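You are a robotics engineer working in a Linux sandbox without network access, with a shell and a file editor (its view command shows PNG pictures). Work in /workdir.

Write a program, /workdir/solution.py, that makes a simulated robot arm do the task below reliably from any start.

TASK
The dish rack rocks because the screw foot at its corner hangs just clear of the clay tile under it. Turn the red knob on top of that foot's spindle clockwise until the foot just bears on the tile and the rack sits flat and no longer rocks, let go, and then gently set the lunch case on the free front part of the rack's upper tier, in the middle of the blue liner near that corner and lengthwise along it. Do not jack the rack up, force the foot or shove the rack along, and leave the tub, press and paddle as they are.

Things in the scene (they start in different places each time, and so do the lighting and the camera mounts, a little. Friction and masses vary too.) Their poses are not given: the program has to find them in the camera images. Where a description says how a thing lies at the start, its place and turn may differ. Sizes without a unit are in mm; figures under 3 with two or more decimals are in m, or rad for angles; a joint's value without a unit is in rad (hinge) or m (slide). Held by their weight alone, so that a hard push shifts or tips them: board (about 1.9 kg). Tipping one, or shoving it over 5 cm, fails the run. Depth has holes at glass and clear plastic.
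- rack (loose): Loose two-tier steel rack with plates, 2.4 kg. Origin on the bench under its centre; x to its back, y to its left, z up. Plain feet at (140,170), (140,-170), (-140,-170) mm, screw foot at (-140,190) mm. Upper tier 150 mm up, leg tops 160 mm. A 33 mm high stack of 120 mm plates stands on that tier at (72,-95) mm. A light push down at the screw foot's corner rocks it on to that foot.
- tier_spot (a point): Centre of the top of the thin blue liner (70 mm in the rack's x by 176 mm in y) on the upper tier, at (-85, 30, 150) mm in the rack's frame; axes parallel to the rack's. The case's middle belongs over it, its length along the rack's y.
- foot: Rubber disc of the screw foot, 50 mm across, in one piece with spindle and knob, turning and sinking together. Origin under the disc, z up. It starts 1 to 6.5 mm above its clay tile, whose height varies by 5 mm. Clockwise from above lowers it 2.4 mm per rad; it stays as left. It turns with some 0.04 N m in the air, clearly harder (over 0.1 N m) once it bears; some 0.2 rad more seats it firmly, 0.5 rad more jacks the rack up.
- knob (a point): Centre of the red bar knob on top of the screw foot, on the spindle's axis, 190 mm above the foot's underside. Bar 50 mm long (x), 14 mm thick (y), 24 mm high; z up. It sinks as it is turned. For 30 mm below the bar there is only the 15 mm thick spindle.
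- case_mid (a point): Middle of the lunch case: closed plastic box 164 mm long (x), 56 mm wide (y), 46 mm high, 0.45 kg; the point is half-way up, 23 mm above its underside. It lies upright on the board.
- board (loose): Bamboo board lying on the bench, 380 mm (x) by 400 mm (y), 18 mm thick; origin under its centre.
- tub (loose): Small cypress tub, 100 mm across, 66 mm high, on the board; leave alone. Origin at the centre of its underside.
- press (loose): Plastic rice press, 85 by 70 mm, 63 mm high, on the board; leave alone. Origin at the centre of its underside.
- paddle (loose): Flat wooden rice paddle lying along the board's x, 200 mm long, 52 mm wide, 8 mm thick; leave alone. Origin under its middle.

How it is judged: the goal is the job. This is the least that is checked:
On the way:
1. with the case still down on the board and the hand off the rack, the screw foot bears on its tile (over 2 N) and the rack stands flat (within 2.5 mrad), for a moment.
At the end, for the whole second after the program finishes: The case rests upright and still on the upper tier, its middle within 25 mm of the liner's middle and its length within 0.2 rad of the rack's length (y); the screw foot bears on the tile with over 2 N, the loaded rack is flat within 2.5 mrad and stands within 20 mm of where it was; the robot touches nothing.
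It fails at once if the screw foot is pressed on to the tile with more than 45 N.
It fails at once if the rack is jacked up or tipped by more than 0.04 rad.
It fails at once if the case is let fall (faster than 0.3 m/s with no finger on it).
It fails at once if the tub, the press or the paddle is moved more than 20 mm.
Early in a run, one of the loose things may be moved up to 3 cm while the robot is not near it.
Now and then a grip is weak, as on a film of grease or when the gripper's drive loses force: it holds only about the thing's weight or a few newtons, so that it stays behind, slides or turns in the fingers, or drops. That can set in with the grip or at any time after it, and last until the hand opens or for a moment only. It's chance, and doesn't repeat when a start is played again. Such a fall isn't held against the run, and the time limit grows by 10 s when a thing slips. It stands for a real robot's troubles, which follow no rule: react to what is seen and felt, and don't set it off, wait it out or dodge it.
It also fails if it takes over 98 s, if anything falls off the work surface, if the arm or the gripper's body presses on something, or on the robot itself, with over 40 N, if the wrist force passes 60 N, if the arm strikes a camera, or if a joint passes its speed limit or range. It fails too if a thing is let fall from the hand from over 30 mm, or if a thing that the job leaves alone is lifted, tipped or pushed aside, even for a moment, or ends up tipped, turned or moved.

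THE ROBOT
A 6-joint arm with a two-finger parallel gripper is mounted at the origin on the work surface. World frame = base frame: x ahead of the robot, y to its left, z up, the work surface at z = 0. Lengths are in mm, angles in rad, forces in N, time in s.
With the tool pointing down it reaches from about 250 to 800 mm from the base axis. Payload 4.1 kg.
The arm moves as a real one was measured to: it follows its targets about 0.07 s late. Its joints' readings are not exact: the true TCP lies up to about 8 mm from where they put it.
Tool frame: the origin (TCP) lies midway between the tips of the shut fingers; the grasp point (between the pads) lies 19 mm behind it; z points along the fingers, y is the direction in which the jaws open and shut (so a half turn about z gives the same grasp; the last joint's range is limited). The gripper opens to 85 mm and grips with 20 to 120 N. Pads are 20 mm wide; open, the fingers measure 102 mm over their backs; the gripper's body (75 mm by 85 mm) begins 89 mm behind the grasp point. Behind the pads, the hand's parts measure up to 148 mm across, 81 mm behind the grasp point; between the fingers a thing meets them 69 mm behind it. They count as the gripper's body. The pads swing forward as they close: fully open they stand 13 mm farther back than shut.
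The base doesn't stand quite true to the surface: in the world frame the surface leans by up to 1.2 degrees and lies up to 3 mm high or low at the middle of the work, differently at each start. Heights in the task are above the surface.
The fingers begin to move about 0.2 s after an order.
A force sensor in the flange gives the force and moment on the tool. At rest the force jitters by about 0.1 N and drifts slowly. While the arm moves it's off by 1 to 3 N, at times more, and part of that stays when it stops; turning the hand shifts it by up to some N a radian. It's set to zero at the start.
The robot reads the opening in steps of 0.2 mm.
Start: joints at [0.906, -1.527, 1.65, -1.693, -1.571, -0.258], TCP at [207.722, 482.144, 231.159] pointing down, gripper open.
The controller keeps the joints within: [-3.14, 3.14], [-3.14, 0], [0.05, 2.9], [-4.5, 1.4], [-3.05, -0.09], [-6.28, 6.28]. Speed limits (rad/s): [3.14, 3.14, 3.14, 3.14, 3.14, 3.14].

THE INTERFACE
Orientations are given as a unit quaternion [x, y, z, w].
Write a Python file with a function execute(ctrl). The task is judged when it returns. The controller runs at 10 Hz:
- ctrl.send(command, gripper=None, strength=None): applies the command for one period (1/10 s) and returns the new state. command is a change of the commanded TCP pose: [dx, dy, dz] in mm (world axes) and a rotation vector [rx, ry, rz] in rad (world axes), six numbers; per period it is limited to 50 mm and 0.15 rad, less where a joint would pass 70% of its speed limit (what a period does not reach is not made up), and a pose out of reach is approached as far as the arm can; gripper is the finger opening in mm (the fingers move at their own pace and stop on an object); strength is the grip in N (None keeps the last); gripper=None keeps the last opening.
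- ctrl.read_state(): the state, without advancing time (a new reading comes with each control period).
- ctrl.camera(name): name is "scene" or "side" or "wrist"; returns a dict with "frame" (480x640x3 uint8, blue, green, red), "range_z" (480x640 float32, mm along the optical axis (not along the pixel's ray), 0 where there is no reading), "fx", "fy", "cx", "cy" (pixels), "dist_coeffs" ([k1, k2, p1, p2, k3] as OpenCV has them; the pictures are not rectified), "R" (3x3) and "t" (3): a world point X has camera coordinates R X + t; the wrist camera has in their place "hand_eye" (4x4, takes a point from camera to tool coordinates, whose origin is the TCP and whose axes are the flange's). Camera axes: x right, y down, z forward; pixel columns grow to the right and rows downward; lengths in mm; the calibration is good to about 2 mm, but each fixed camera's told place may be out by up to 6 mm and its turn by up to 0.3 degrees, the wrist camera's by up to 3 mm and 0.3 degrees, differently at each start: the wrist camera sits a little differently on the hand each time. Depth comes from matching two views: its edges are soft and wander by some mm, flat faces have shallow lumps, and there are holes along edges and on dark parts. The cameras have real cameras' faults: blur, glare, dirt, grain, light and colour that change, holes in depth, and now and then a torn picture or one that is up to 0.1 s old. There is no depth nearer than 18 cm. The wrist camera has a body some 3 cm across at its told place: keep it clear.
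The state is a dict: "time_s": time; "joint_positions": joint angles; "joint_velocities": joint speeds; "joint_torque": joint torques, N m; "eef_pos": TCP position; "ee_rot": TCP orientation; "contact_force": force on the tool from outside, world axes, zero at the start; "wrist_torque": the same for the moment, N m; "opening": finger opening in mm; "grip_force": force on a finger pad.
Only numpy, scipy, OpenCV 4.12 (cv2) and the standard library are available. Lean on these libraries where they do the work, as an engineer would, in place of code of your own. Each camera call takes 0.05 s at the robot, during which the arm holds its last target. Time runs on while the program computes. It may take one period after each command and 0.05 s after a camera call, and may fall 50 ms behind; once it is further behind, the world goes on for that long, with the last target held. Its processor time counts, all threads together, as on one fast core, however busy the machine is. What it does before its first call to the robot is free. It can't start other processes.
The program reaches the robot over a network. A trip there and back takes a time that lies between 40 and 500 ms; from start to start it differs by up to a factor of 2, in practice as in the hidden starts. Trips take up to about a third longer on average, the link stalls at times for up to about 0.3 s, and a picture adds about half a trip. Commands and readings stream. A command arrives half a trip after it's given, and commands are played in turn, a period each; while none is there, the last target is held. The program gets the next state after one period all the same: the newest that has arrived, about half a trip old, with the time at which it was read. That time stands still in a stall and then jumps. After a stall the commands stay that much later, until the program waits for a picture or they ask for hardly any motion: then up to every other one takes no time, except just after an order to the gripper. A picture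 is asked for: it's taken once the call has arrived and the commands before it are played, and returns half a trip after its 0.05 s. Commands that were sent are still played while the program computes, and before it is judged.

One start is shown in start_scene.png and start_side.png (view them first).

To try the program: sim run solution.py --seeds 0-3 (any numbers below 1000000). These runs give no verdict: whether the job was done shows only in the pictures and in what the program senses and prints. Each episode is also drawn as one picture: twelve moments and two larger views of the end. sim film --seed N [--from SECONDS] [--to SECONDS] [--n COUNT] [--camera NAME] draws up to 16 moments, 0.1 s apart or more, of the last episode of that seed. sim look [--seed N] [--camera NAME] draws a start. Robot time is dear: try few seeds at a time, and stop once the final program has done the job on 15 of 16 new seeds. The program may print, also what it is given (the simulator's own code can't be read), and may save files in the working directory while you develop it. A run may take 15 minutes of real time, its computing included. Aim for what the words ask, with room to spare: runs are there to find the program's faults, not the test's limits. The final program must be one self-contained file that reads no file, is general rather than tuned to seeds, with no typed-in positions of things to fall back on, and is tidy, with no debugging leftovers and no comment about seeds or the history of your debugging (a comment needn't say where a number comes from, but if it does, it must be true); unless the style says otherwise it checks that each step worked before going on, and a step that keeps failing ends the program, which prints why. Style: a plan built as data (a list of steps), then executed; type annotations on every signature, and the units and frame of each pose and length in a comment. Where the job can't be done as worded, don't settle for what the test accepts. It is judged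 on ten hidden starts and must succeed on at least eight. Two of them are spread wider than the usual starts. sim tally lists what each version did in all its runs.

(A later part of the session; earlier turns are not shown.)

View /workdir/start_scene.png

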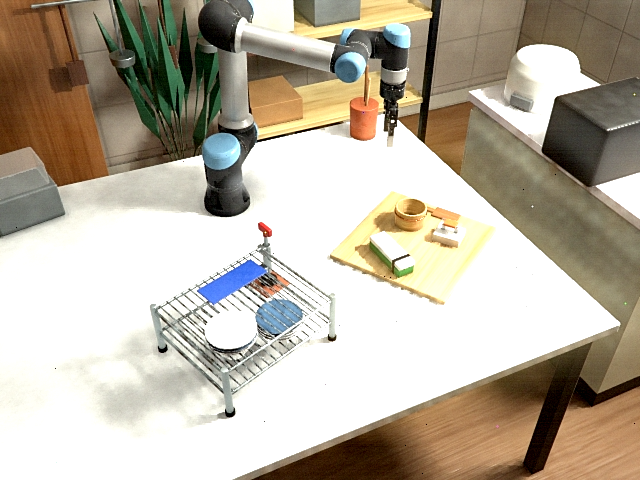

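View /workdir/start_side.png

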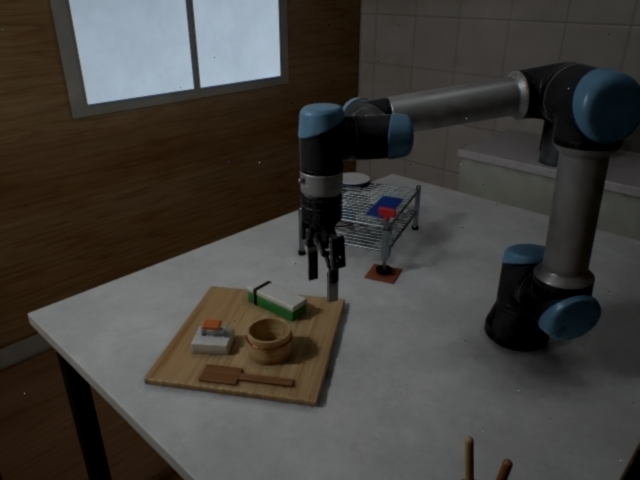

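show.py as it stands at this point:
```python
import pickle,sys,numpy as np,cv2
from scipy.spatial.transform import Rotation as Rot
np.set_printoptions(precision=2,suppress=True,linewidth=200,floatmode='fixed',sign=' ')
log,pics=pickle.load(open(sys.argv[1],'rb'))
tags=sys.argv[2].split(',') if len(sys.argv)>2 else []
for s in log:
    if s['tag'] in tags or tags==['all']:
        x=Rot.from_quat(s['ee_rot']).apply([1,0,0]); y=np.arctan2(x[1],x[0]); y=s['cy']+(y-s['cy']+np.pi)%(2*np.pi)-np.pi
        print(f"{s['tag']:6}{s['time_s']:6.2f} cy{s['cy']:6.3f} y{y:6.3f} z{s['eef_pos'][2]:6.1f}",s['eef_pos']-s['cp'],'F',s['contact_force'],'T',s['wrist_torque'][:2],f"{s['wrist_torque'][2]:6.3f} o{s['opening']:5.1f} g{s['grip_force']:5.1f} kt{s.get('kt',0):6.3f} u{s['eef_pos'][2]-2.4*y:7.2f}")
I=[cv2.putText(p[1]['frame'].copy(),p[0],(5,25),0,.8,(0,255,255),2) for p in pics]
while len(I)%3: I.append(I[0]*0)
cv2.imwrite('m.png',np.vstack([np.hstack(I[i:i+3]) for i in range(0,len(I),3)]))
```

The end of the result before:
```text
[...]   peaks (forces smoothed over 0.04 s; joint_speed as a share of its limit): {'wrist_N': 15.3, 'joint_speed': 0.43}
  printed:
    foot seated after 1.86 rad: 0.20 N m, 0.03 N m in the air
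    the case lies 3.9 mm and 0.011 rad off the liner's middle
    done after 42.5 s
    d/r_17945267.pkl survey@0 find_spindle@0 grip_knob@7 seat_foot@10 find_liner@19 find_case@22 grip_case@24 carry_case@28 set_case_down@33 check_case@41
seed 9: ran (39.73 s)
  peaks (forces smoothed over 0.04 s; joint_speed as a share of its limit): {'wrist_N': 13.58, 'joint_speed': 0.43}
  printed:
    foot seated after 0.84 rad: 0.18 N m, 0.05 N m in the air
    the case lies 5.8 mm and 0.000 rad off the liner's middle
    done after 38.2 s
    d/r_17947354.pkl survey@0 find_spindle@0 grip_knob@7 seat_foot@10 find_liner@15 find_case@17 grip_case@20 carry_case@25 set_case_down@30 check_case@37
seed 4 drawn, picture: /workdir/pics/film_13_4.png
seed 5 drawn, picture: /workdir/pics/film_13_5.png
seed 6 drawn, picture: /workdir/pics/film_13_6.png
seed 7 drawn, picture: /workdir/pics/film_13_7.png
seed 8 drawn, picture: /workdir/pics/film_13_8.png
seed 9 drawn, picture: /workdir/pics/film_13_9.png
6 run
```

```bash
cd /workdir; python3 show.py d/r_17905198.pkl set_case_down | tail -42 | cut -c14-;  cat > summ.py <<'E'
import pickle,sys,numpy as np
from scipy.spatial.transform import Rotation as Rot
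np.set_printoptions(precision=1,suppress=True,linewidth=200)
for f in sys.argv[1:]:
    log,pics=pickle.load(open(f,'rb'))
    L=[s for s in log if s['tag']=='seat_foot' and s['grip_force']>20]
    def yaw(s):
        x=Rot.from_quat(s['ee_rot']).apply([1,0,0]); return s['cy']+(np.arctan2(x[1],x[0])-s['cy']+np.pi)%(2*np.pi)-np.pi
    y=np.array([yaw(s) for s in L]); u=np.array([s['eef_pos'][2] for s in L])-2.4*y; kt=np.array([s['kt'] for s in L])
    i=np.argmin(abs(y-(y[-1]+0.24))); fr=(y<y[0]-.1)&(y>y[-1]+.22)
    C=[s for s in log if s['tag']=='carry_case']; D=[s for s in log if s['tag']=='set_case_down']; G=[s for s in D if s['grip_force']>15]
    print(f[-12:-4],f"lift {u[-3]-u[i]:.2f} u-free {u[i]-u[0]:.2f} air {kt[fr].mean():.3f} sd {kt[fr].std():.3f} max {kt[fr].max():.3f} gmin {min(s['grip_force'] for s in C):.0f} op {C[0]['opening']:.1f}..{C[-1]['opening']:.1f} Fz {D[0]['contact_force'][2]:.1f} desc {D[0]['eef_pos'][2]-G[-1]['eef_pos'][2]:.1f} Fmax {max(s['contact_force'][2] for s in D):.1f} pics {len(pics)}")
E
python3 summ.py d/r_*
```

```text
 35.98 cy 1.736 y 1.736 z 174.5 [-0.21  0.13 -0.18] F [-2.62  0.56 -3.97] T [-0.02  0.04] -0.032 o 53.0 g 63.6 kt 0.030 u 170.36
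 36.08 cy 1.736 y 1.736 z 174.4 [-0.19  0.12 -0.07] F [-2.67  0.68 -3.68] T [-0.04  0.04] -0.016 o 53.0 g 63.6 kt 0.008 u 170.22
 36.18 cy 1.736 y 1.736 z 174.1 [-0.19  0.13 -0.08] F [-2.71  0.74 -3.69] T [-0.03  0.04] -0.021 o 53.0 g 63.6 kt 0.024 u 169.96
 36.27 cy 1.736 y 1.736 z 173.9 [-0.19  0.13 -0.06] F [-2.48  0.86 -3.51] T [-0.02  0.05] -0.034 o 53.0 g 63.6 kt 0.018 u 169.73
 36.38 cy 1.736 y 1.736 z 173.7 [-0.19  0.13 -0.05] F [-2.55  0.70 -3.83] T [-0.03  0.03] -0.019 o 53.0 g 63.6 kt 0.005 u 169.48
 36.40 cy 1.736 y 1.736 z 173.6 [-0.19  0.13  0.13] F [-2.23  0.50 -4.20] T [-0.03  0.05] -0.027 o 53.0 g 63.6 kt 0.020 u 169.42
 36.40 cy 1.736 y 1.736 z 173.6 [-0.19  0.13  0.38] F [-2.23  0.50 -4.20] T [-0.03  0.05] -0.027 o 53.0 g 63.6 kt 0.012 u 169.42
 36.67 cy 1.736 y 1.736 z 173.3 [-0.19  0.13  0.08] F [-2.76  0.37 -3.63] T [-0.03  0.05] -0.030 o 53.0 g 63.6 kt 0.012 u 169.12
 36.78 cy 1.736 y 1.736 z 173.1 [-0.18  0.11  0.18] F [-2.62  0.80 -3.17] T [-0.04  0.06] -0.030 o 53.0 g 63.6 kt 0.010 u 168.97
 36.88 cy 1.736 y 1.736 z 173.0 [-0.16  0.09  0.20] F [-2.74  0.95 -2.92] T [-0.08  0.13] -0.033 o 53.0 g 63.7 kt 0.009 u 168.79
 36.98 cy 1.736 y 1.736 z 172.8 [-0.15  0.06  0.20] F [-3.27  0.51 -1.73] T [-0.08  0.17] -0.051 o 53.0 g 63.8 kt 0.007 u 168.61
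 37.08 cy 1.736 y 1.736 z 172.5 [-0.09  0.04  0.12] F [-2.88  1.19 -0.11] T [-0.10  0.22] -0.052 o 53.0 g 64.0 kt-0.012 u 168.35
 37.18 cy 1.736 y 1.736 z 172.4 [-0.06  0.01  0.27] F [-2.82  1.21  0.46] T [-0.10  0.26] -0.062 o 53.0 g 64.0 kt-0.014 u 168.26
 37.28 cy 1.736 y 1.736 z 172.3 [-0.02 -0.00  0.26] F [-3.23  1.22  1.86] T [-0.06  0.38] -0.087 o 53.0 g 64.2 kt-0.023 u 168.14
 37.38 cy 1.736 y 1.736 z 172.3 [ 0.01 -0.03  0.35] F [-3.24  1.81  2.94] T [-0.03  0.48] -0.090 o 53.0 g 64.3 kt-0.048 u 168.11
 37.48 cy 1.736 y 1.736 z 172.3 [ 0.02 -0.04  0.37] F [-3.77  1.59  3.94] T [-0.01  0.56] -0.092 o 53.0 g 64.3 kt-0.052 u 168.09
 37.58 cy 1.736 y 1.736 z 172.3 [ 0.04 -0.06  0.40] F [-3.66  1.74  4.63] T [ 0.02  0.63] -0.089 o 53.0 g 64.4 kt-0.054 u 168.09
 37.68 cy 1.736 y 1.736 z 172.2 [ 0.04 -0.06  0.40] F [-3.77  1.65  5.16] T [ 0.04  0.69] -0.090 o 53.0 g 64.4 kt-0.051 u 168.08
 37.78 cy 1.736 y 1.736 z 172.3 [ 0.05 -0.07  0.40] F [-3.83  1.50  4.64] T [ 0.02  0.65] -0.096 o 53.0 g 64.4 kt-0.052 u 168.08
 37.88 cy 1.736 y 1.736 z 172.3 [ 0.05 -0.07  0.40] F [-3.64  1.50  5.05] T [ 0.01  0.65] -0.095 o 53.0 g 64.4 kt-0.058 u 168.08
 37.98 cy 1.736 y 1.736 z 172.3 [ 0.05 -0.07  0.40] F [-3.48  1.39  4.93] T [ 0.02  0.64] -0.094 o 53.0 g 64.4 kt-0.057 u 168.08
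 38.08 cy 1.736 y 1.736 z 172.3 [ 0.05 -0.07  0.40] F [-3.67  1.66  4.92] T [ 0.02  0.66] -0.083 o 53.0 g 64.4 kt-0.056 u 168.08
 38.17 cy 1.736 y 1.736 z 172.3 [ 0.05 -0.07  0.40] F [-4.07  1.58  4.85] T [ 0.02  0.66] -0.087 o 53.0 g 64.4 kt-0.045 u 168.08
 38.28 cy 1.736 y 1.736 z 172.3 [ 0.05 -0.07  0.40] F [-3.35  1.81  4.94] T [ 0.02  0.65] -0.092 o 53.0 g 64.4 kt-0.049 u 168.08
 38.38 cy 1.736 y 1.736 z 172.3 [ 0.05 -0.07  0.40] F [-3.26  1.25  3.77] T [-0.08  0.55] -0.082 o 53.2 g 62.9 kt-0.054 u 168.08
 38.48 cy 1.736 y 1.736 z 172.2 [ 0.05 -0.08  0.36] F [-3.36  1.08  3.01] T [-0.15  0.46] -0.083 o 53.4 g 59.0 kt-0.044 u 168.05
 38.58 cy 1.736 y 1.736 z 172.2 [ 0.04 -0.07  0.31] F [-3.33  1.39  3.87] T [-0.06  0.50] -0.088 o 53.5 g 56.0 kt-0.044 u 167.99
 38.68 cy 1.736 y 1.736 z 172.1 [ 0.04 -0.07  0.24] F [-3.02  0.59  2.16] T [-0.25  0.33] -0.068 o 53.9 g 48.8 kt-0.049 u 167.93
 38.78 cy 1.736 y 1.736 z 172.0 [ 0.03 -0.07  0.20] F [-2.80  0.65  1.39] T [-0.30  0.27] -0.059 o 54.0 g 43.8 kt-0.030 u 167.88
 38.88 cy 1.736 y 1.736 z 172.0 [ 0.03 -0.07  0.15] F [-3.00  1.00  1.41] T [-0.23  0.24] -0.072 o 54.2 g 40.7 kt-0.020 u 167.84
 38.98 cy 1.736 y 1.736 z 172.0 [ 0.02 -0.08  0.11] F [-2.49  0.29  0.70] T [-0.41  0.16] -0.041 o 54.5 g 33.6 kt-0.033 u 167.79
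 39.08 cy 1.736 y 1.736 z 171.9 [ 0.01 -0.09  0.08] F [-2.56  0.43  0.28] T [-0.46  0.13] -0.024 o 54.7 g 28.5 kt-0.003 u 167.76
 39.17 cy 1.736 y 1.736 z 171.9 [ 0.00 -0.11  0.04] F [-2.54  0.31 -0.05] T [-0.38  0.08] -0.028 o 54.9 g 25.4 kt 0.015 u 167.72
 39.27 cy 1.736 y 1.736 z 171.8 [-0.01 -0.09 -0.01] F [-2.25 -0.20 -0.58] T [-0.38 -0.00] -0.013 o 55.1 g 20.2 kt 0.011 u 167.67
 39.37 cy 1.736 y 1.736 z 171.8 [-0.03 -0.06 -0.08] F [-2.30  0.18 -1.59] T [-0.31 -0.05]  0.002 o 55.2 g 15.0 kt 0.026 u 167.60
 39.48 cy 1.736 y 1.736 z 171.7 [-0.08  0.01 -0.19] F [-2.16  0.28 -2.18] T [-0.18  0.02] -0.011 o 55.6 g  7.8 kt 0.041 u 167.50
 39.58 cy 1.736 y 1.736 z 171.6 [-0.13  0.07 -0.27] F [-2.68  0.16 -3.25] T [-0.07 -0.02] -0.026 o 55.9 g  3.2 kt 0.028 u 167.41
 39.67 cy 1.736 y 1.736 z 171.7 [-0.08  0.03 -0.13] F [-3.47 -0.02 -0.09] T [-0.03  0.23] -0.051 o 56.1 g  0.3 kt 0.013 u 167.55
 39.78 cy 1.736 y 1.736 z 171.8 [-0.03  0.00 -0.03] F [-2.68  0.38  0.23] T [-0.02  0.06] -0.038 o 56.4 g  0.0 kt-0.012 u 167.65
 39.88 cy 1.736 y 1.736 z 171.9 [ 0.00 -0.00  0.00] F [-2.49  0.16  0.41] T [-0.03  0.07] -0.035 o 56.6 g  0.0 kt 0.001 u 167.68
 39.98 cy 1.736 y 1.736 z 171.8 [-0.00  0.00 -0.00] F [-2.60  0.10  0.54] T [-0.02  0.07] -0.035 o 57.3 g  0.0 kt 0.004 u 167.68
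 40.08 cy 1.736 y 1.736 z 171.8 [-0.00  0.00 -0.00] F [-2.71  0.18  0.27] T [-0.02  0.07] -0.049 o 71.5 g  0.0 kt 0.004 u 167.68
17768919 lift 0.31 u-free 0.20 air 0.052 sd 0.007 max 0.069 gmin 61 op 53.4..53.2 Fz -4.0 desc 28.3 Fmax 6.3 pics 11
17769674 lift 0.28 u-free 0.27 air 0.044 sd 0.007 max 0.066 gmin 61 op 53.4..53.2 Fz -3.8 desc 28.9 Fmax 8.6 pics 11
17772682 lift 0.29 u-free 0.22 air 0.050 sd 0.007 max 0.068 gmin 63 op 53.2..53.2 Fz -3.6 desc 29.2 Fmax 7.1 pics 11
17901112 lift 0.26 u-free 0.19 air 0.049 sd 0.010 max 0.070 gmin 63 op 53.4..53.4 Fz -4.5 desc 28.2 Fmax 4.8 pics 12
17904156 lift 0.28 u-free 0.25 air 0.053 sd 0.006 max 0.064 gmin 64 op 53.5..53.5 Fz -4.4 desc 29.3 Fmax 4.7 pics 12
17904660 lift 0.31 u-free 0.21 air 0.040 sd 0.008 max 0.059 gmin 63 op 53.2..53.2 Fz -3.8 desc 29.1 Fmax 5.4 pics 12
17905198 lift 0.26 u-free 0.21 air 0.056 sd 0.009 max 0.077 gmin 62 op 53.2..53.0 Fz -3.8 desc 28.8 Fmax 5.2 pics 11
17945267 lift 0.35 u-free 0.26 air 0.036 sd 0.007 max 0.051 gmin 62 op 53.2..53.2 Fz -4.7 desc 28.8 Fmax 4.9 pics 12
17947354 lift 0.28 u-free 0.23 air 0.051 sd 0.008 max 0.066 gmin 63 op 53.2..52.3 Fz -4.7 desc 25.3 Fmax 10.7 pics 12
```

```bash
cd /workdir; python3 show.py d/r_17947354.pkl carry_case,set_case_down | cut -c14- | awk 'NR<56||NR>78' | cut -c1-128
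```

View /workdir/pics/film_13_9.png

```text
.25 cy 2.428 y 2.428 z  37.5 [ 0.48  0.17 -3.15] F [-1.98  2.34 10.09] T [-0.24  0.53] -0.031 o 53.2 g 62.8 kt-0.014 u  31.67
.36 cy 2.428 y 2.428 z  38.1 [ -0.17  -0.05 -10.22] F [-1.91  2.30 -5.89] T [-0.03  0.09] -0.016 o 53.0 g 63.8 kt-0.008 u  32.25
.45 cy 2.428 y 2.428 z  42.0 [ -0.53  -0.17 -17.82] F [-1.29  2.52 -5.30] T [ 0.01  0.00] -0.016 o 53.0 g 63.8 kt 0.004 u  36.15
.52 cy 2.428 y 2.428 z  47.9 [ -0.49  -0.16 -27.21] F [-1.05  2.34 -6.89] T [ 0.01  0.00] -0.021 o 53.0 g 63.8 kt 0.004 u  42.07
.66 cy 2.428 y 2.428 z  64.0 [ -0.44  -0.14 -30.30] F [-0.47  2.63 -5.54] T [ 0.14 -0.09] -0.016 o 53.0 g 63.9 kt-0.001 u  58.15
.76 cy 2.428 y 2.428 z  80.4 [ -0.39  -0.12 -32.97] F [-2.02  1.97 -6.23] T [ 0.01 -0.01] -0.018 o 53.0 g 63.6 kt 0.003 u  74.62
.86 cy 2.428 y 2.428 z  99.6 [ -0.24  -0.07 -32.99] F [-2.49  2.65 -6.69] T [ 0.03  0.06] -0.013 o 52.3 g 72.5 kt 0.002 u  93.76
.96 cy 2.428 y 2.428 z 118.8 [ -0.18  -0.05 -32.92] F [-1.29  2.84 -5.34] T [ 0.01 -0.03] -0.018 o 52.3 g 72.5 kt 0.007 u 112.98
.05 cy 2.428 y 2.428 z 136.4 [ -0.17  -0.04 -34.50] F [-0.78  2.61 -5.36] T [-0.00 -0.01] -0.018 o 52.3 g 72.5 kt 0.002 u 130.56
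.07 cy 2.428 y 2.428 z 139.6 [ -0.16  -0.04 -50.46] F [-0.89  2.59 -5.84] T [ 0.02 -0.04] -0.002 o 52.3 g 72.5 kt 0.002 u 133.75
.26 cy 2.428 y 2.428 z 170.5 [  0.40   0.15 -38.69] F [-0.39  3.22 -3.06] T [ 0.03 -0.10] -0.020 o 52.3 g 72.7 kt 0.018 u 164.67
.33 cy 2.428 y 2.428 z 172.4 [ -0.46  -0.14 -55.91] F [ -0.82   2.38 -10.41] T [-0.03  0.11] -0.008 o 52.3 g 72.6 kt-0.001 u 166
.45 cy 2.428 y 2.428 z 191.9 [ -0.29  -0.09 -51.72] F [-0.52  2.50 -5.02] T [ 0.02 -0.03] -0.004 o 52.3 g 72.6 kt 0.012 u 186.12
.56 cy 2.428 y 2.428 z 213.0 [ -0.13  -0.04 -42.21] F [-1.48  2.82 -5.36] T [ 0.01 -0.01] -0.012 o 52.3 g 72.6 kt 0.015 u 207.12
.65 cy 2.428 y 2.428 z 229.9 [ -0.03  -0.00 -32.95] F [-1.01  2.54 -5.35] T [ 0.02 -0.03] -0.013 o 52.3 g 72.6 kt 0.008 u 224.04
.75 cy 2.428 y 2.428 z 244.7 [ -0.04  -0.00 -21.92] F [-2.20  2.93 -6.34] T [ 0.02 -0.02] -0.022 o 52.3 g 72.6 kt 0.007 u 238.90
.84 cy 2.420 y 2.428 z 254.9 [ -1.05   4.87 -11.71] F [-1.19  3.01 -4.68] T [ 0.00 -0.03] -0.017 o 52.3 g 72.6 kt-0.002 u 249.11
.96 cy 2.404 y 2.428 z 263.2 [-3.03 14.63 -3.44] F [-1.07  2.24 -5.24] T [ 0.01 -0.03] -0.016 o 52.3 g 72.6 kt 0.003 u 257.39
.06 cy 2.380 y 2.426 z 266.2 [-5.76 28.02 -0.46] F [-0.99  3.12 -4.54] T [ 0.13 -0.00] -0.021 o 52.3 g 72.6 kt 0.004 u 260.36
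.16 cy 2.348 y 2.416 z 266.2 [-8.61 41.61 -0.42] F [-1.56  2.85 -6.24] T [ 0.13  0.01] -0.010 o 52.3 g 72.6 kt-0.001 u 260.43
.26 cy 2.308 y 2.399 z 266.2 [-11.35  55.18  -0.47] F [-1.92  4.00 -5.15] T [ 0.13  0.00] -0.026 o 52.3 g 72.6 kt 0.010 u 260.42
.35 cy 2.267 y 2.375 z 266.2 [-13.38  65.41  -0.45] F [-1.22  3.94 -5.70] T [ 0.16  0.01] -0.010 o 52.3 g 72.6 kt-0.006 u 260.50
.46 cy 2.227 y 2.339 z 266.2 [-13.77  67.68  -0.44] F [-0.76  2.56 -5.07] T [ 0.14  0.00] -0.009 o 52.3 g 72.6 kt 0.010 u 260.60
.56 cy 2.187 y 2.299 z 266.2 [-13.78  67.88  -0.42] F [-1.86  1.80 -5.43] T [-0.01 -0.03] -0.021 o 52.3 g 72.6 kt 0.013 u 260.71
.64 cy 2.147 y 2.265 z 266.2 [-14.60  71.92  -0.41] F [-1.28  2.12 -5.50] T [-0.01 -0.01] -0.018 o 52.3 g 72.6 kt 0.001 u 260.80
.75 cy 2.107 y 2.222 z 266.2 [-14.18  69.88  -0.41] F [-1.19  3.34 -5.40] T [ 0.00 -0.03] -0.020 o 52.3 g 72.6 kt 0.005 u 260.91
.84 cy 2.067 y 2.185 z 266.3 [-14.59  71.93  -0.39] F [-1.27  2.97 -5.26] T [-0.01 -0.01] -0.030 o 52.3 g 72.6 kt 0.003 u 261.01
.95 cy 2.026 y 2.141 z 266.2 [-14.17  69.91  -0.40] F [-2.11  2.02 -5.77] T [ 0.00 -0.02] -0.025 o 52.3 g 72.6 kt-0.006 u 261.11
.05 cy 1.986 y 2.101 z 266.2 [-14.17  69.94  -0.40] F [-0.98  2.78 -6.00] T [-0.01 -0.03] -0.028 o 52.3 g 72.6 kt-0.001 u 261.20
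.15 cy 1.946 y 2.061 z 266.2 [-14.18  69.96  -0.40] F [-0.70  1.91 -5.91] T [-0.02 -0.03] -0.019 o 52.3 g 72.6 kt-0.004 u 261.30
.25 cy 1.906 y 2.021 z 266.2 [-14.16  69.97  -0.47] F [-1.03  2.97 -6.48] T [-0.02 -0.02] -0.021 o 52.3 g 72.6 kt 0.005 u 261.33
.35 cy 1.866 y 1.981 z 266.2 [-14.17  69.98  -0.41] F [-0.36  2.20 -5.96] T [-0.01 -0.02] -0.019 o 52.3 g 72.6 kt 0.003 u 261.48
.46 cy 1.826 y 1.937 z 266.2 [-13.76  67.96  -0.41] F [-1.11  1.77 -5.02] T [-0.01 -0.04] -0.021 o 52.3 g 72.6 kt 0.005 u 261.59
.55 cy 1.785 y 1.900 z 266.2 [-14.17  70.01  -0.41] F [-1.06  0.74 -7.02] T [-0.02 -0.02] -0.016 o 52.3 g 72.6 kt 0.003 u 261.68
.66 cy 1.745 y 1.857 z 266.2 [-13.75  67.98  -0.41] F [-0.41  1.91 -5.68] T [-0.02 -0.03] -0.012 o 52.3 g 72.6 kt 0.008 u 261.78
.74 cy 1.713 y 1.823 z 266.2 [-13.63  67.18  -0.42] F [-0.49  2.12 -4.79] T [-0.03 -0.01] -0.044 o 52.3 g 72.6 kt 0.011 u 261.85
.85 cy 1.689 y 1.780 z 266.2 [-11.21  55.38  -0.42] F [-2.16  1.25 -6.62] T [-0.01 -0.02] -0.006 o 52.3 g 72.6 kt-0.021 u 261.96
.96 cy 1.673 y 1.738 z 266.2 [-8.14 39.90 -0.48] F [-0.22  0.55 -6.36] T [-0.15 -0.06] -0.022 o 52.3 g 72.6 kt 0.016 u 262.00
.06 cy 1.665 y 1.708 z 266.1 [-5.45 26.25 -0.55] F [-0.28  0.83 -5.10] T [-0.17 -0.06] -0.015 o 52.3 g 72.6 kt 0.000 u 262.00
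.15 cy 1.665 y 1.687 z 266.1 [-2.92 13.58  1.59] F [-0.01 -0.05 -5.62] T [-0.20 -0.05] -0.009 o 52.3 g 72.6 kt 0.007 u 262.02
.25 cy 1.665 y 1.672 z 266.1 [-1.12  4.51  5.98] F [-0.37  0.15 -5.21] T [-0.21 -0.03] -0.025 o 52.3 g 72.6 kt 0.012 u 262.11
.36 cy 1.665 y 1.665 z 265.5 [-0.19  0.21 11.89] F [-0.33  0.47 -4.53] T [-0.19 -0.05] -0.012 o 52.3 g 72.6 kt-0.004 u 261.54
.46 cy 1.665 y 1.665 z 262.9 [-0.15  0.13 17.92] F [ 0.19  0.92 -4.69] T [-0.02 -0.03] -0.019 o 52.3 g 72.6 kt 0.009 u 258.91
.55 cy 1.665 y 1.665 z 258.7 [-0.11  0.23 24.54] F [-0.84  0.27 -4.47] T [-0.04 -0.02] -0.004 o 52.3 g 72.6 kt 0.002 u 254.69
.66 cy 1.665 y 1.665 z 251.2 [-0.10  0.26 27.91] F [-0.04  0.82 -4.01] T [-0.05 -0.03] -0.015 o 52.3 g 72.6 kt 0.017 u 247.23
.75 cy 1.665 y 1.665 z 242.9 [-0.10  0.27 28.29] F [-1.12  1.21 -3.44] T [-0.04 -0.03] -0.021 o 52.3 g 72.6 kt 0.005 u 238.94
.85 cy 1.665 y 1.665 z 232.2 [-0.16  0.27 24.04] F [-0.45  0.63 -4.99] T [-0.03 -0.03] -0.016 o 52.3 g 72.6 kt 0.000 u 228.19
.96 cy 1.665 y 1.665 z 220.9 [-0.25  0.28 17.10] F [-0.31  1.47 -5.74] T [-0.04 -0.02] -0.018 o 52.3 g 72.6 kt 0.005 u 216.93
.04 cy 1.665 y 1.665 z 213.9 [-0.27  0.26 12.25] F [ 0.10  2.22 -5.54] T [-0.03 -0.00] -0.012 o 52.3 g 72.6 kt 0.003 u 209.90
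.14 cy 1.665 y 1.665 z 207.5 [-0.28  0.22  5.86] F [-0.25  0.80 -5.21] T [-0.03 -0.02] -0.028 o 52.3 g 72.6 kt 0.009 u 203.52
.24 cy 1.665 y 1.665 z 203.3 [-0.28  0.19  1.66] F [ 0.25  1.56 -5.19] T [-0.03 -0.02] -0.024 o 52.3 g 72.6 kt-0.007 u 199.32
.35 cy 1.665 y 1.665 z 201.2 [-0.30  0.18 -0.46] F [ 0.27  1.20 -5.44] T [-0.03 -0.01] -0.020 o 52.3 g 72.6 kt-0.003 u 197.19
 30.46 cy 1.665 y 1.665 z 201.1 [-0.23  0.14 -0.53] F [-0.13  1.12 -4.73] T [-0.04 -0.02] -0.008 o 52.3 g 72.6 kt 0.001 u 197.12
 30.56 cy 1.665 y 1.665 z 201.1 [-0.22  0.13 -0.50] F [-0.30  1.16 -5.19] T [-0.02 -0.02] -0.009 o 52.3 g 72.6 kt 0.013 u 197.15
 30.66 cy 1.665 y 1.665 z 201.1 [-0.22  0.13 -0.50] F [ 0.03  1.25 -5.20] T [-0.04 -0.03] -0.025 o 52.3 g 72.6 kt 0.012 u 197.15
 33.04 cy 1.665 y 1.665 z 184.1 [-0.23  0.15  1.07] F [ 0.19  1.42 -4.73] T [-0.04 -0.02] -0.015 o 52.3 g 72.6 kt 0.020 u 180.06
 33.16 cy 1.665 y 1.665 z 183.2 [-0.23  0.15  0.85] F [-0.20 -0.11 -5.04] T [-0.03 -0.02] -0.008 o 52.3 g 72.6 kt 0.006 u 179.21
 33.24 cy 1.665 y 1.665 z 182.5 [-0.24  0.15  1.02] F [ 0.28  0.48 -5.38] T [-0.02 -0.02] -0.009 o 52.3 g 72.6 kt 0.013 u 178.53
 33.36 cy 1.665 y 1.665 z 181.7 [-0.23  0.15  0.90] F [-0.28  0.59 -5.34] T [-0.03 -0.02] -0.006 o 52.3 g 72.6 kt 0.012 u 177.74
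 33.46 cy 1.665 y 1.665 z 180.9 [-0.24  0.16  0.89] F [-0.52  0.68 -5.53] T [-0.03 -0.02] -0.017 o 52.3 g 72.6 kt 0.014 u 176.93
 33.56 cy 1.665 y 1.665 z 180.2 [-0.23  0.15  1.00] F [-0.07  0.36 -5.43] T [-0.03 -0.02] -0.012 o 52.3 g 72.6 kt 0.004 u 176.23
 33.66 cy 1.665 y 1.665 z 179.4 [-0.23  0.15  0.91] F [-0.02  1.21 -4.99] T [-0.03 -0.01] -0.022 o 52.3 g 72.6 kt 0.009 u 175.44
 33.76 cy 1.665 y 1.665 z 178.6 [-0.24  0.15  0.90] F [-0.24  1.17 -4.55] T [-0.02 -0.01] -0.014 o 52.3 g 72.6 kt-0.001 u 174.65
 33.86 cy 1.665 y 1.665 z 177.9 [-0.23  0.16  0.98] F [-0.28  0.83 -4.74] T [-0.03 -0.02] -0.025 o 52.3 g 72.6 kt 0.007 u 173.93
 33.93 cy 1.665 y 1.665 z 177.4 [-0.22  0.15  1.14] F [-0.29  0.90 -3.53] T [-0.07  0.01] -0.024 o 52.3 g 72.7 kt-0.004 u 173.36
 34.06 cy 1.665 y 1.665 z 176.7 [-0.10  0.05  1.00] F [-1.08  1.71 -0.11] T [-0.10  0.12] -0.046 o 52.3 g 73.0 kt-0.003 u 172.67
 34.15 cy 1.665 y 1.665 z 176.5 [ 0.05 -0.07  0.88] F [-2.16  2.05  7.15] T [ 0.08  0.77] -0.072 o 52.3 g 73.7 kt-0.024 u 172.51
 34.25 cy 1.665 y 1.665 z 176.5 [ 0.16 -0.16  0.84] F [-2.82  2.64 10.75] T [ 0.19  1.08] -0.083 o 52.3 g 74.0 kt-0.046 u 172.46
 34.36 cy 1.665 y 1.665 z 176.5 [ 0.16 -0.17  0.84] F [-2.65  2.35 10.27] T [ 0.19  1.10] -0.074 o 52.3 g 74.0 kt-0.054 u 172.47
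 34.46 cy 1.665 y 1.665 z 176.5 [ 0.16 -0.17  0.84] F [-2.69  2.76 10.13] T [ 0.18  1.09] -0.080 o 52.3 g 74.0 kt-0.045 u 172.47
 34.56 cy 1.665 y 1.665 z 176.5 [ 0.16 -0.17  0.84] F [-2.68  2.88 10.35] T [ 0.18  1.08] -0.080 o 52.3 g 74.0 kt-0.051 u 172.47
 34.64 cy 1.665 y 1.665 z 176.5 [ 0.17 -0.17  0.84] F [-2.48  2.69 10.36] T [ 0.17  1.08] -0.074 o 52.3 g 74.0 kt-0.051 u 172.47
 34.76 cy 1.665 y 1.665 z 176.5 [ 0.16 -0.17  0.84] F [-2.85  2.57 10.10] T [ 0.18  1.07] -0.071 o 52.3 g 74.0 kt-0.045 u 172.47
 34.85 cy 1.665 y 1.665 z 176.5 [ 0.16 -0.17  0.84] F [-2.45  3.02 10.09] T [ 0.18  1.08] -0.080 o 52.3 g 74.0 kt-0.042 u 172.47
 34.94 cy 1.665 y 1.665 z 176.5 [ 0.16 -0.17  0.84] F [-2.48  2.62 10.24] T [ 0.19  1.08] -0.098 o 52.3 g 73.8 kt-0.051 u 172.47
 35.06 cy 1.665 y 1.665 z 176.4 [ 0.16 -0.17  0.78] F [-2.10  2.57  9.56] T [ 0.12  0.97] -0.071 o 52.5 g 69.0 kt-0.069 u 172.41
 35.16 cy 1.665 y 1.665 z 176.4 [ 0.16 -0.16  0.73] F [-1.63  2.12  8.56] T [ 0.07  0.86] -0.071 o 52.8 g 64.4 kt-0.042 u 172.36
 35.26 cy 1.665 y 1.665 z 176.3 [ 0.16 -0.17  0.68] F [-1.87  2.37  7.45] T [ 0.02  0.74] -0.070 o 53.0 g 59.7 kt-0.044 u 172.30
 35.36 cy 1.665 y 1.665 z 176.2 [ 0.15 -0.17  0.62] F [-1.54  2.15  6.68] T [-0.04  0.64] -0.052 o 53.4 g 55.1 kt-0.044 u 172.25
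 35.46 cy 1.665 y 1.665 z 176.2 [ 0.15 -0.16  0.57] F [-1.22  1.88  6.09] T [-0.09  0.54] -0.062 o 53.5 g 50.4 kt-0.026 u 172.19
 35.54 cy 1.665 y 1.665 z 176.1 [ 0.14 -0.16  0.51] F [-1.03  1.87  5.40] T [-0.13  0.43] -0.057 o 53.7 g 45.8 kt-0.037 u 172.13
 35.66 cy 1.665 y 1.665 z 176.1 [ 0.14 -0.16  0.45] F [-0.82  1.29  4.54] T [-0.19  0.31] -0.059 o 54.0 g 41.0 kt-0.033 u 172.08
 35.76 cy 1.665 y 1.665 z 176.0 [ 0.14 -0.16  0.40] F [-0.71  1.17  3.67] T [-0.23  0.21] -0.052 o 54.2 g 36.3 kt-0.036 u 172.02
 35.86 cy 1.665 y 1.665 z 176.0 [ 0.13 -0.16  0.33] F [-0.38  0.92  2.81] T [-0.29  0.12] -0.023 o 54.4 g 31.6 kt-0.030 u 171.96
 35.96 cy 1.665 y 1.665 z 175.9 [ 0.12 -0.15  0.28] F [-0.18  0.86  2.09] T [-0.35  0.02] -0.011 o 54.7 g 26.9 kt-0.001 u 171.91
 36.06 cy 1.665 y 1.665 z 175.8 [ 0.11 -0.14  0.21] F [ 0.19  0.75  1.36] T [-0.36 -0.06]  0.018 o 54.9 g 22.2 kt 0.010 u 171.84
 36.14 cy 1.665 y 1.665 z 175.8 [ 0.09 -0.12  0.15] F [ 0.27  0.75  0.64] T [-0.35 -0.12]  0.020 o 55.1 g 17.5 kt 0.039 u 171.78
 36.25 cy 1.665 y 1.665 z 175.7 [ 0.07 -0.10  0.09] F [ 0.31  0.46 -0.04] T [-0.31 -0.15]  0.021 o 55.4 g 12.7 kt 0.040 u 171.72
 36.36 cy 1.665 y 1.665 z 175.6 [ 0.03 -0.08  0.02] F [ 0.06  0.72 -0.72] T [-0.27 -0.14]  0.009 o 55.6 g  8.0 kt 0.041 u 171.65
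 36.45 cy 1.665 y 1.665 z 175.6 [ 0.00 -0.04 -0.04] F [-0.35  0.09 -0.81] T [-0.20 -0.12] -0.013 o 55.9 g  3.2 kt 0.029 u 171.59
 36.45 cy 1.665 y 1.665 z 175.6 [ 0.00 -0.04 -0.04] F [-0.35  0.09 -0.81] T [-0.20 -0.12] -0.013 o 55.9 g  3.2 kt 0.007 u 171.59
 36.66 cy 1.665 y 1.665 z 175.6 [ 0.00  0.00  0.00] F [-0.45  0.86  0.11] T [-0.02 -0.02] -0.017 o 65.7 g  0.0 kt 0.007 u 171.63
 36.76 cy 1.665 y 1.665 z 175.6 [ 0.00  0.00  0.01] F [-0.47  0.80 -0.48] T [-0.02 -0.01] -0.007 o 74.0 g  0.0 kt 0.004 u 171.63
```

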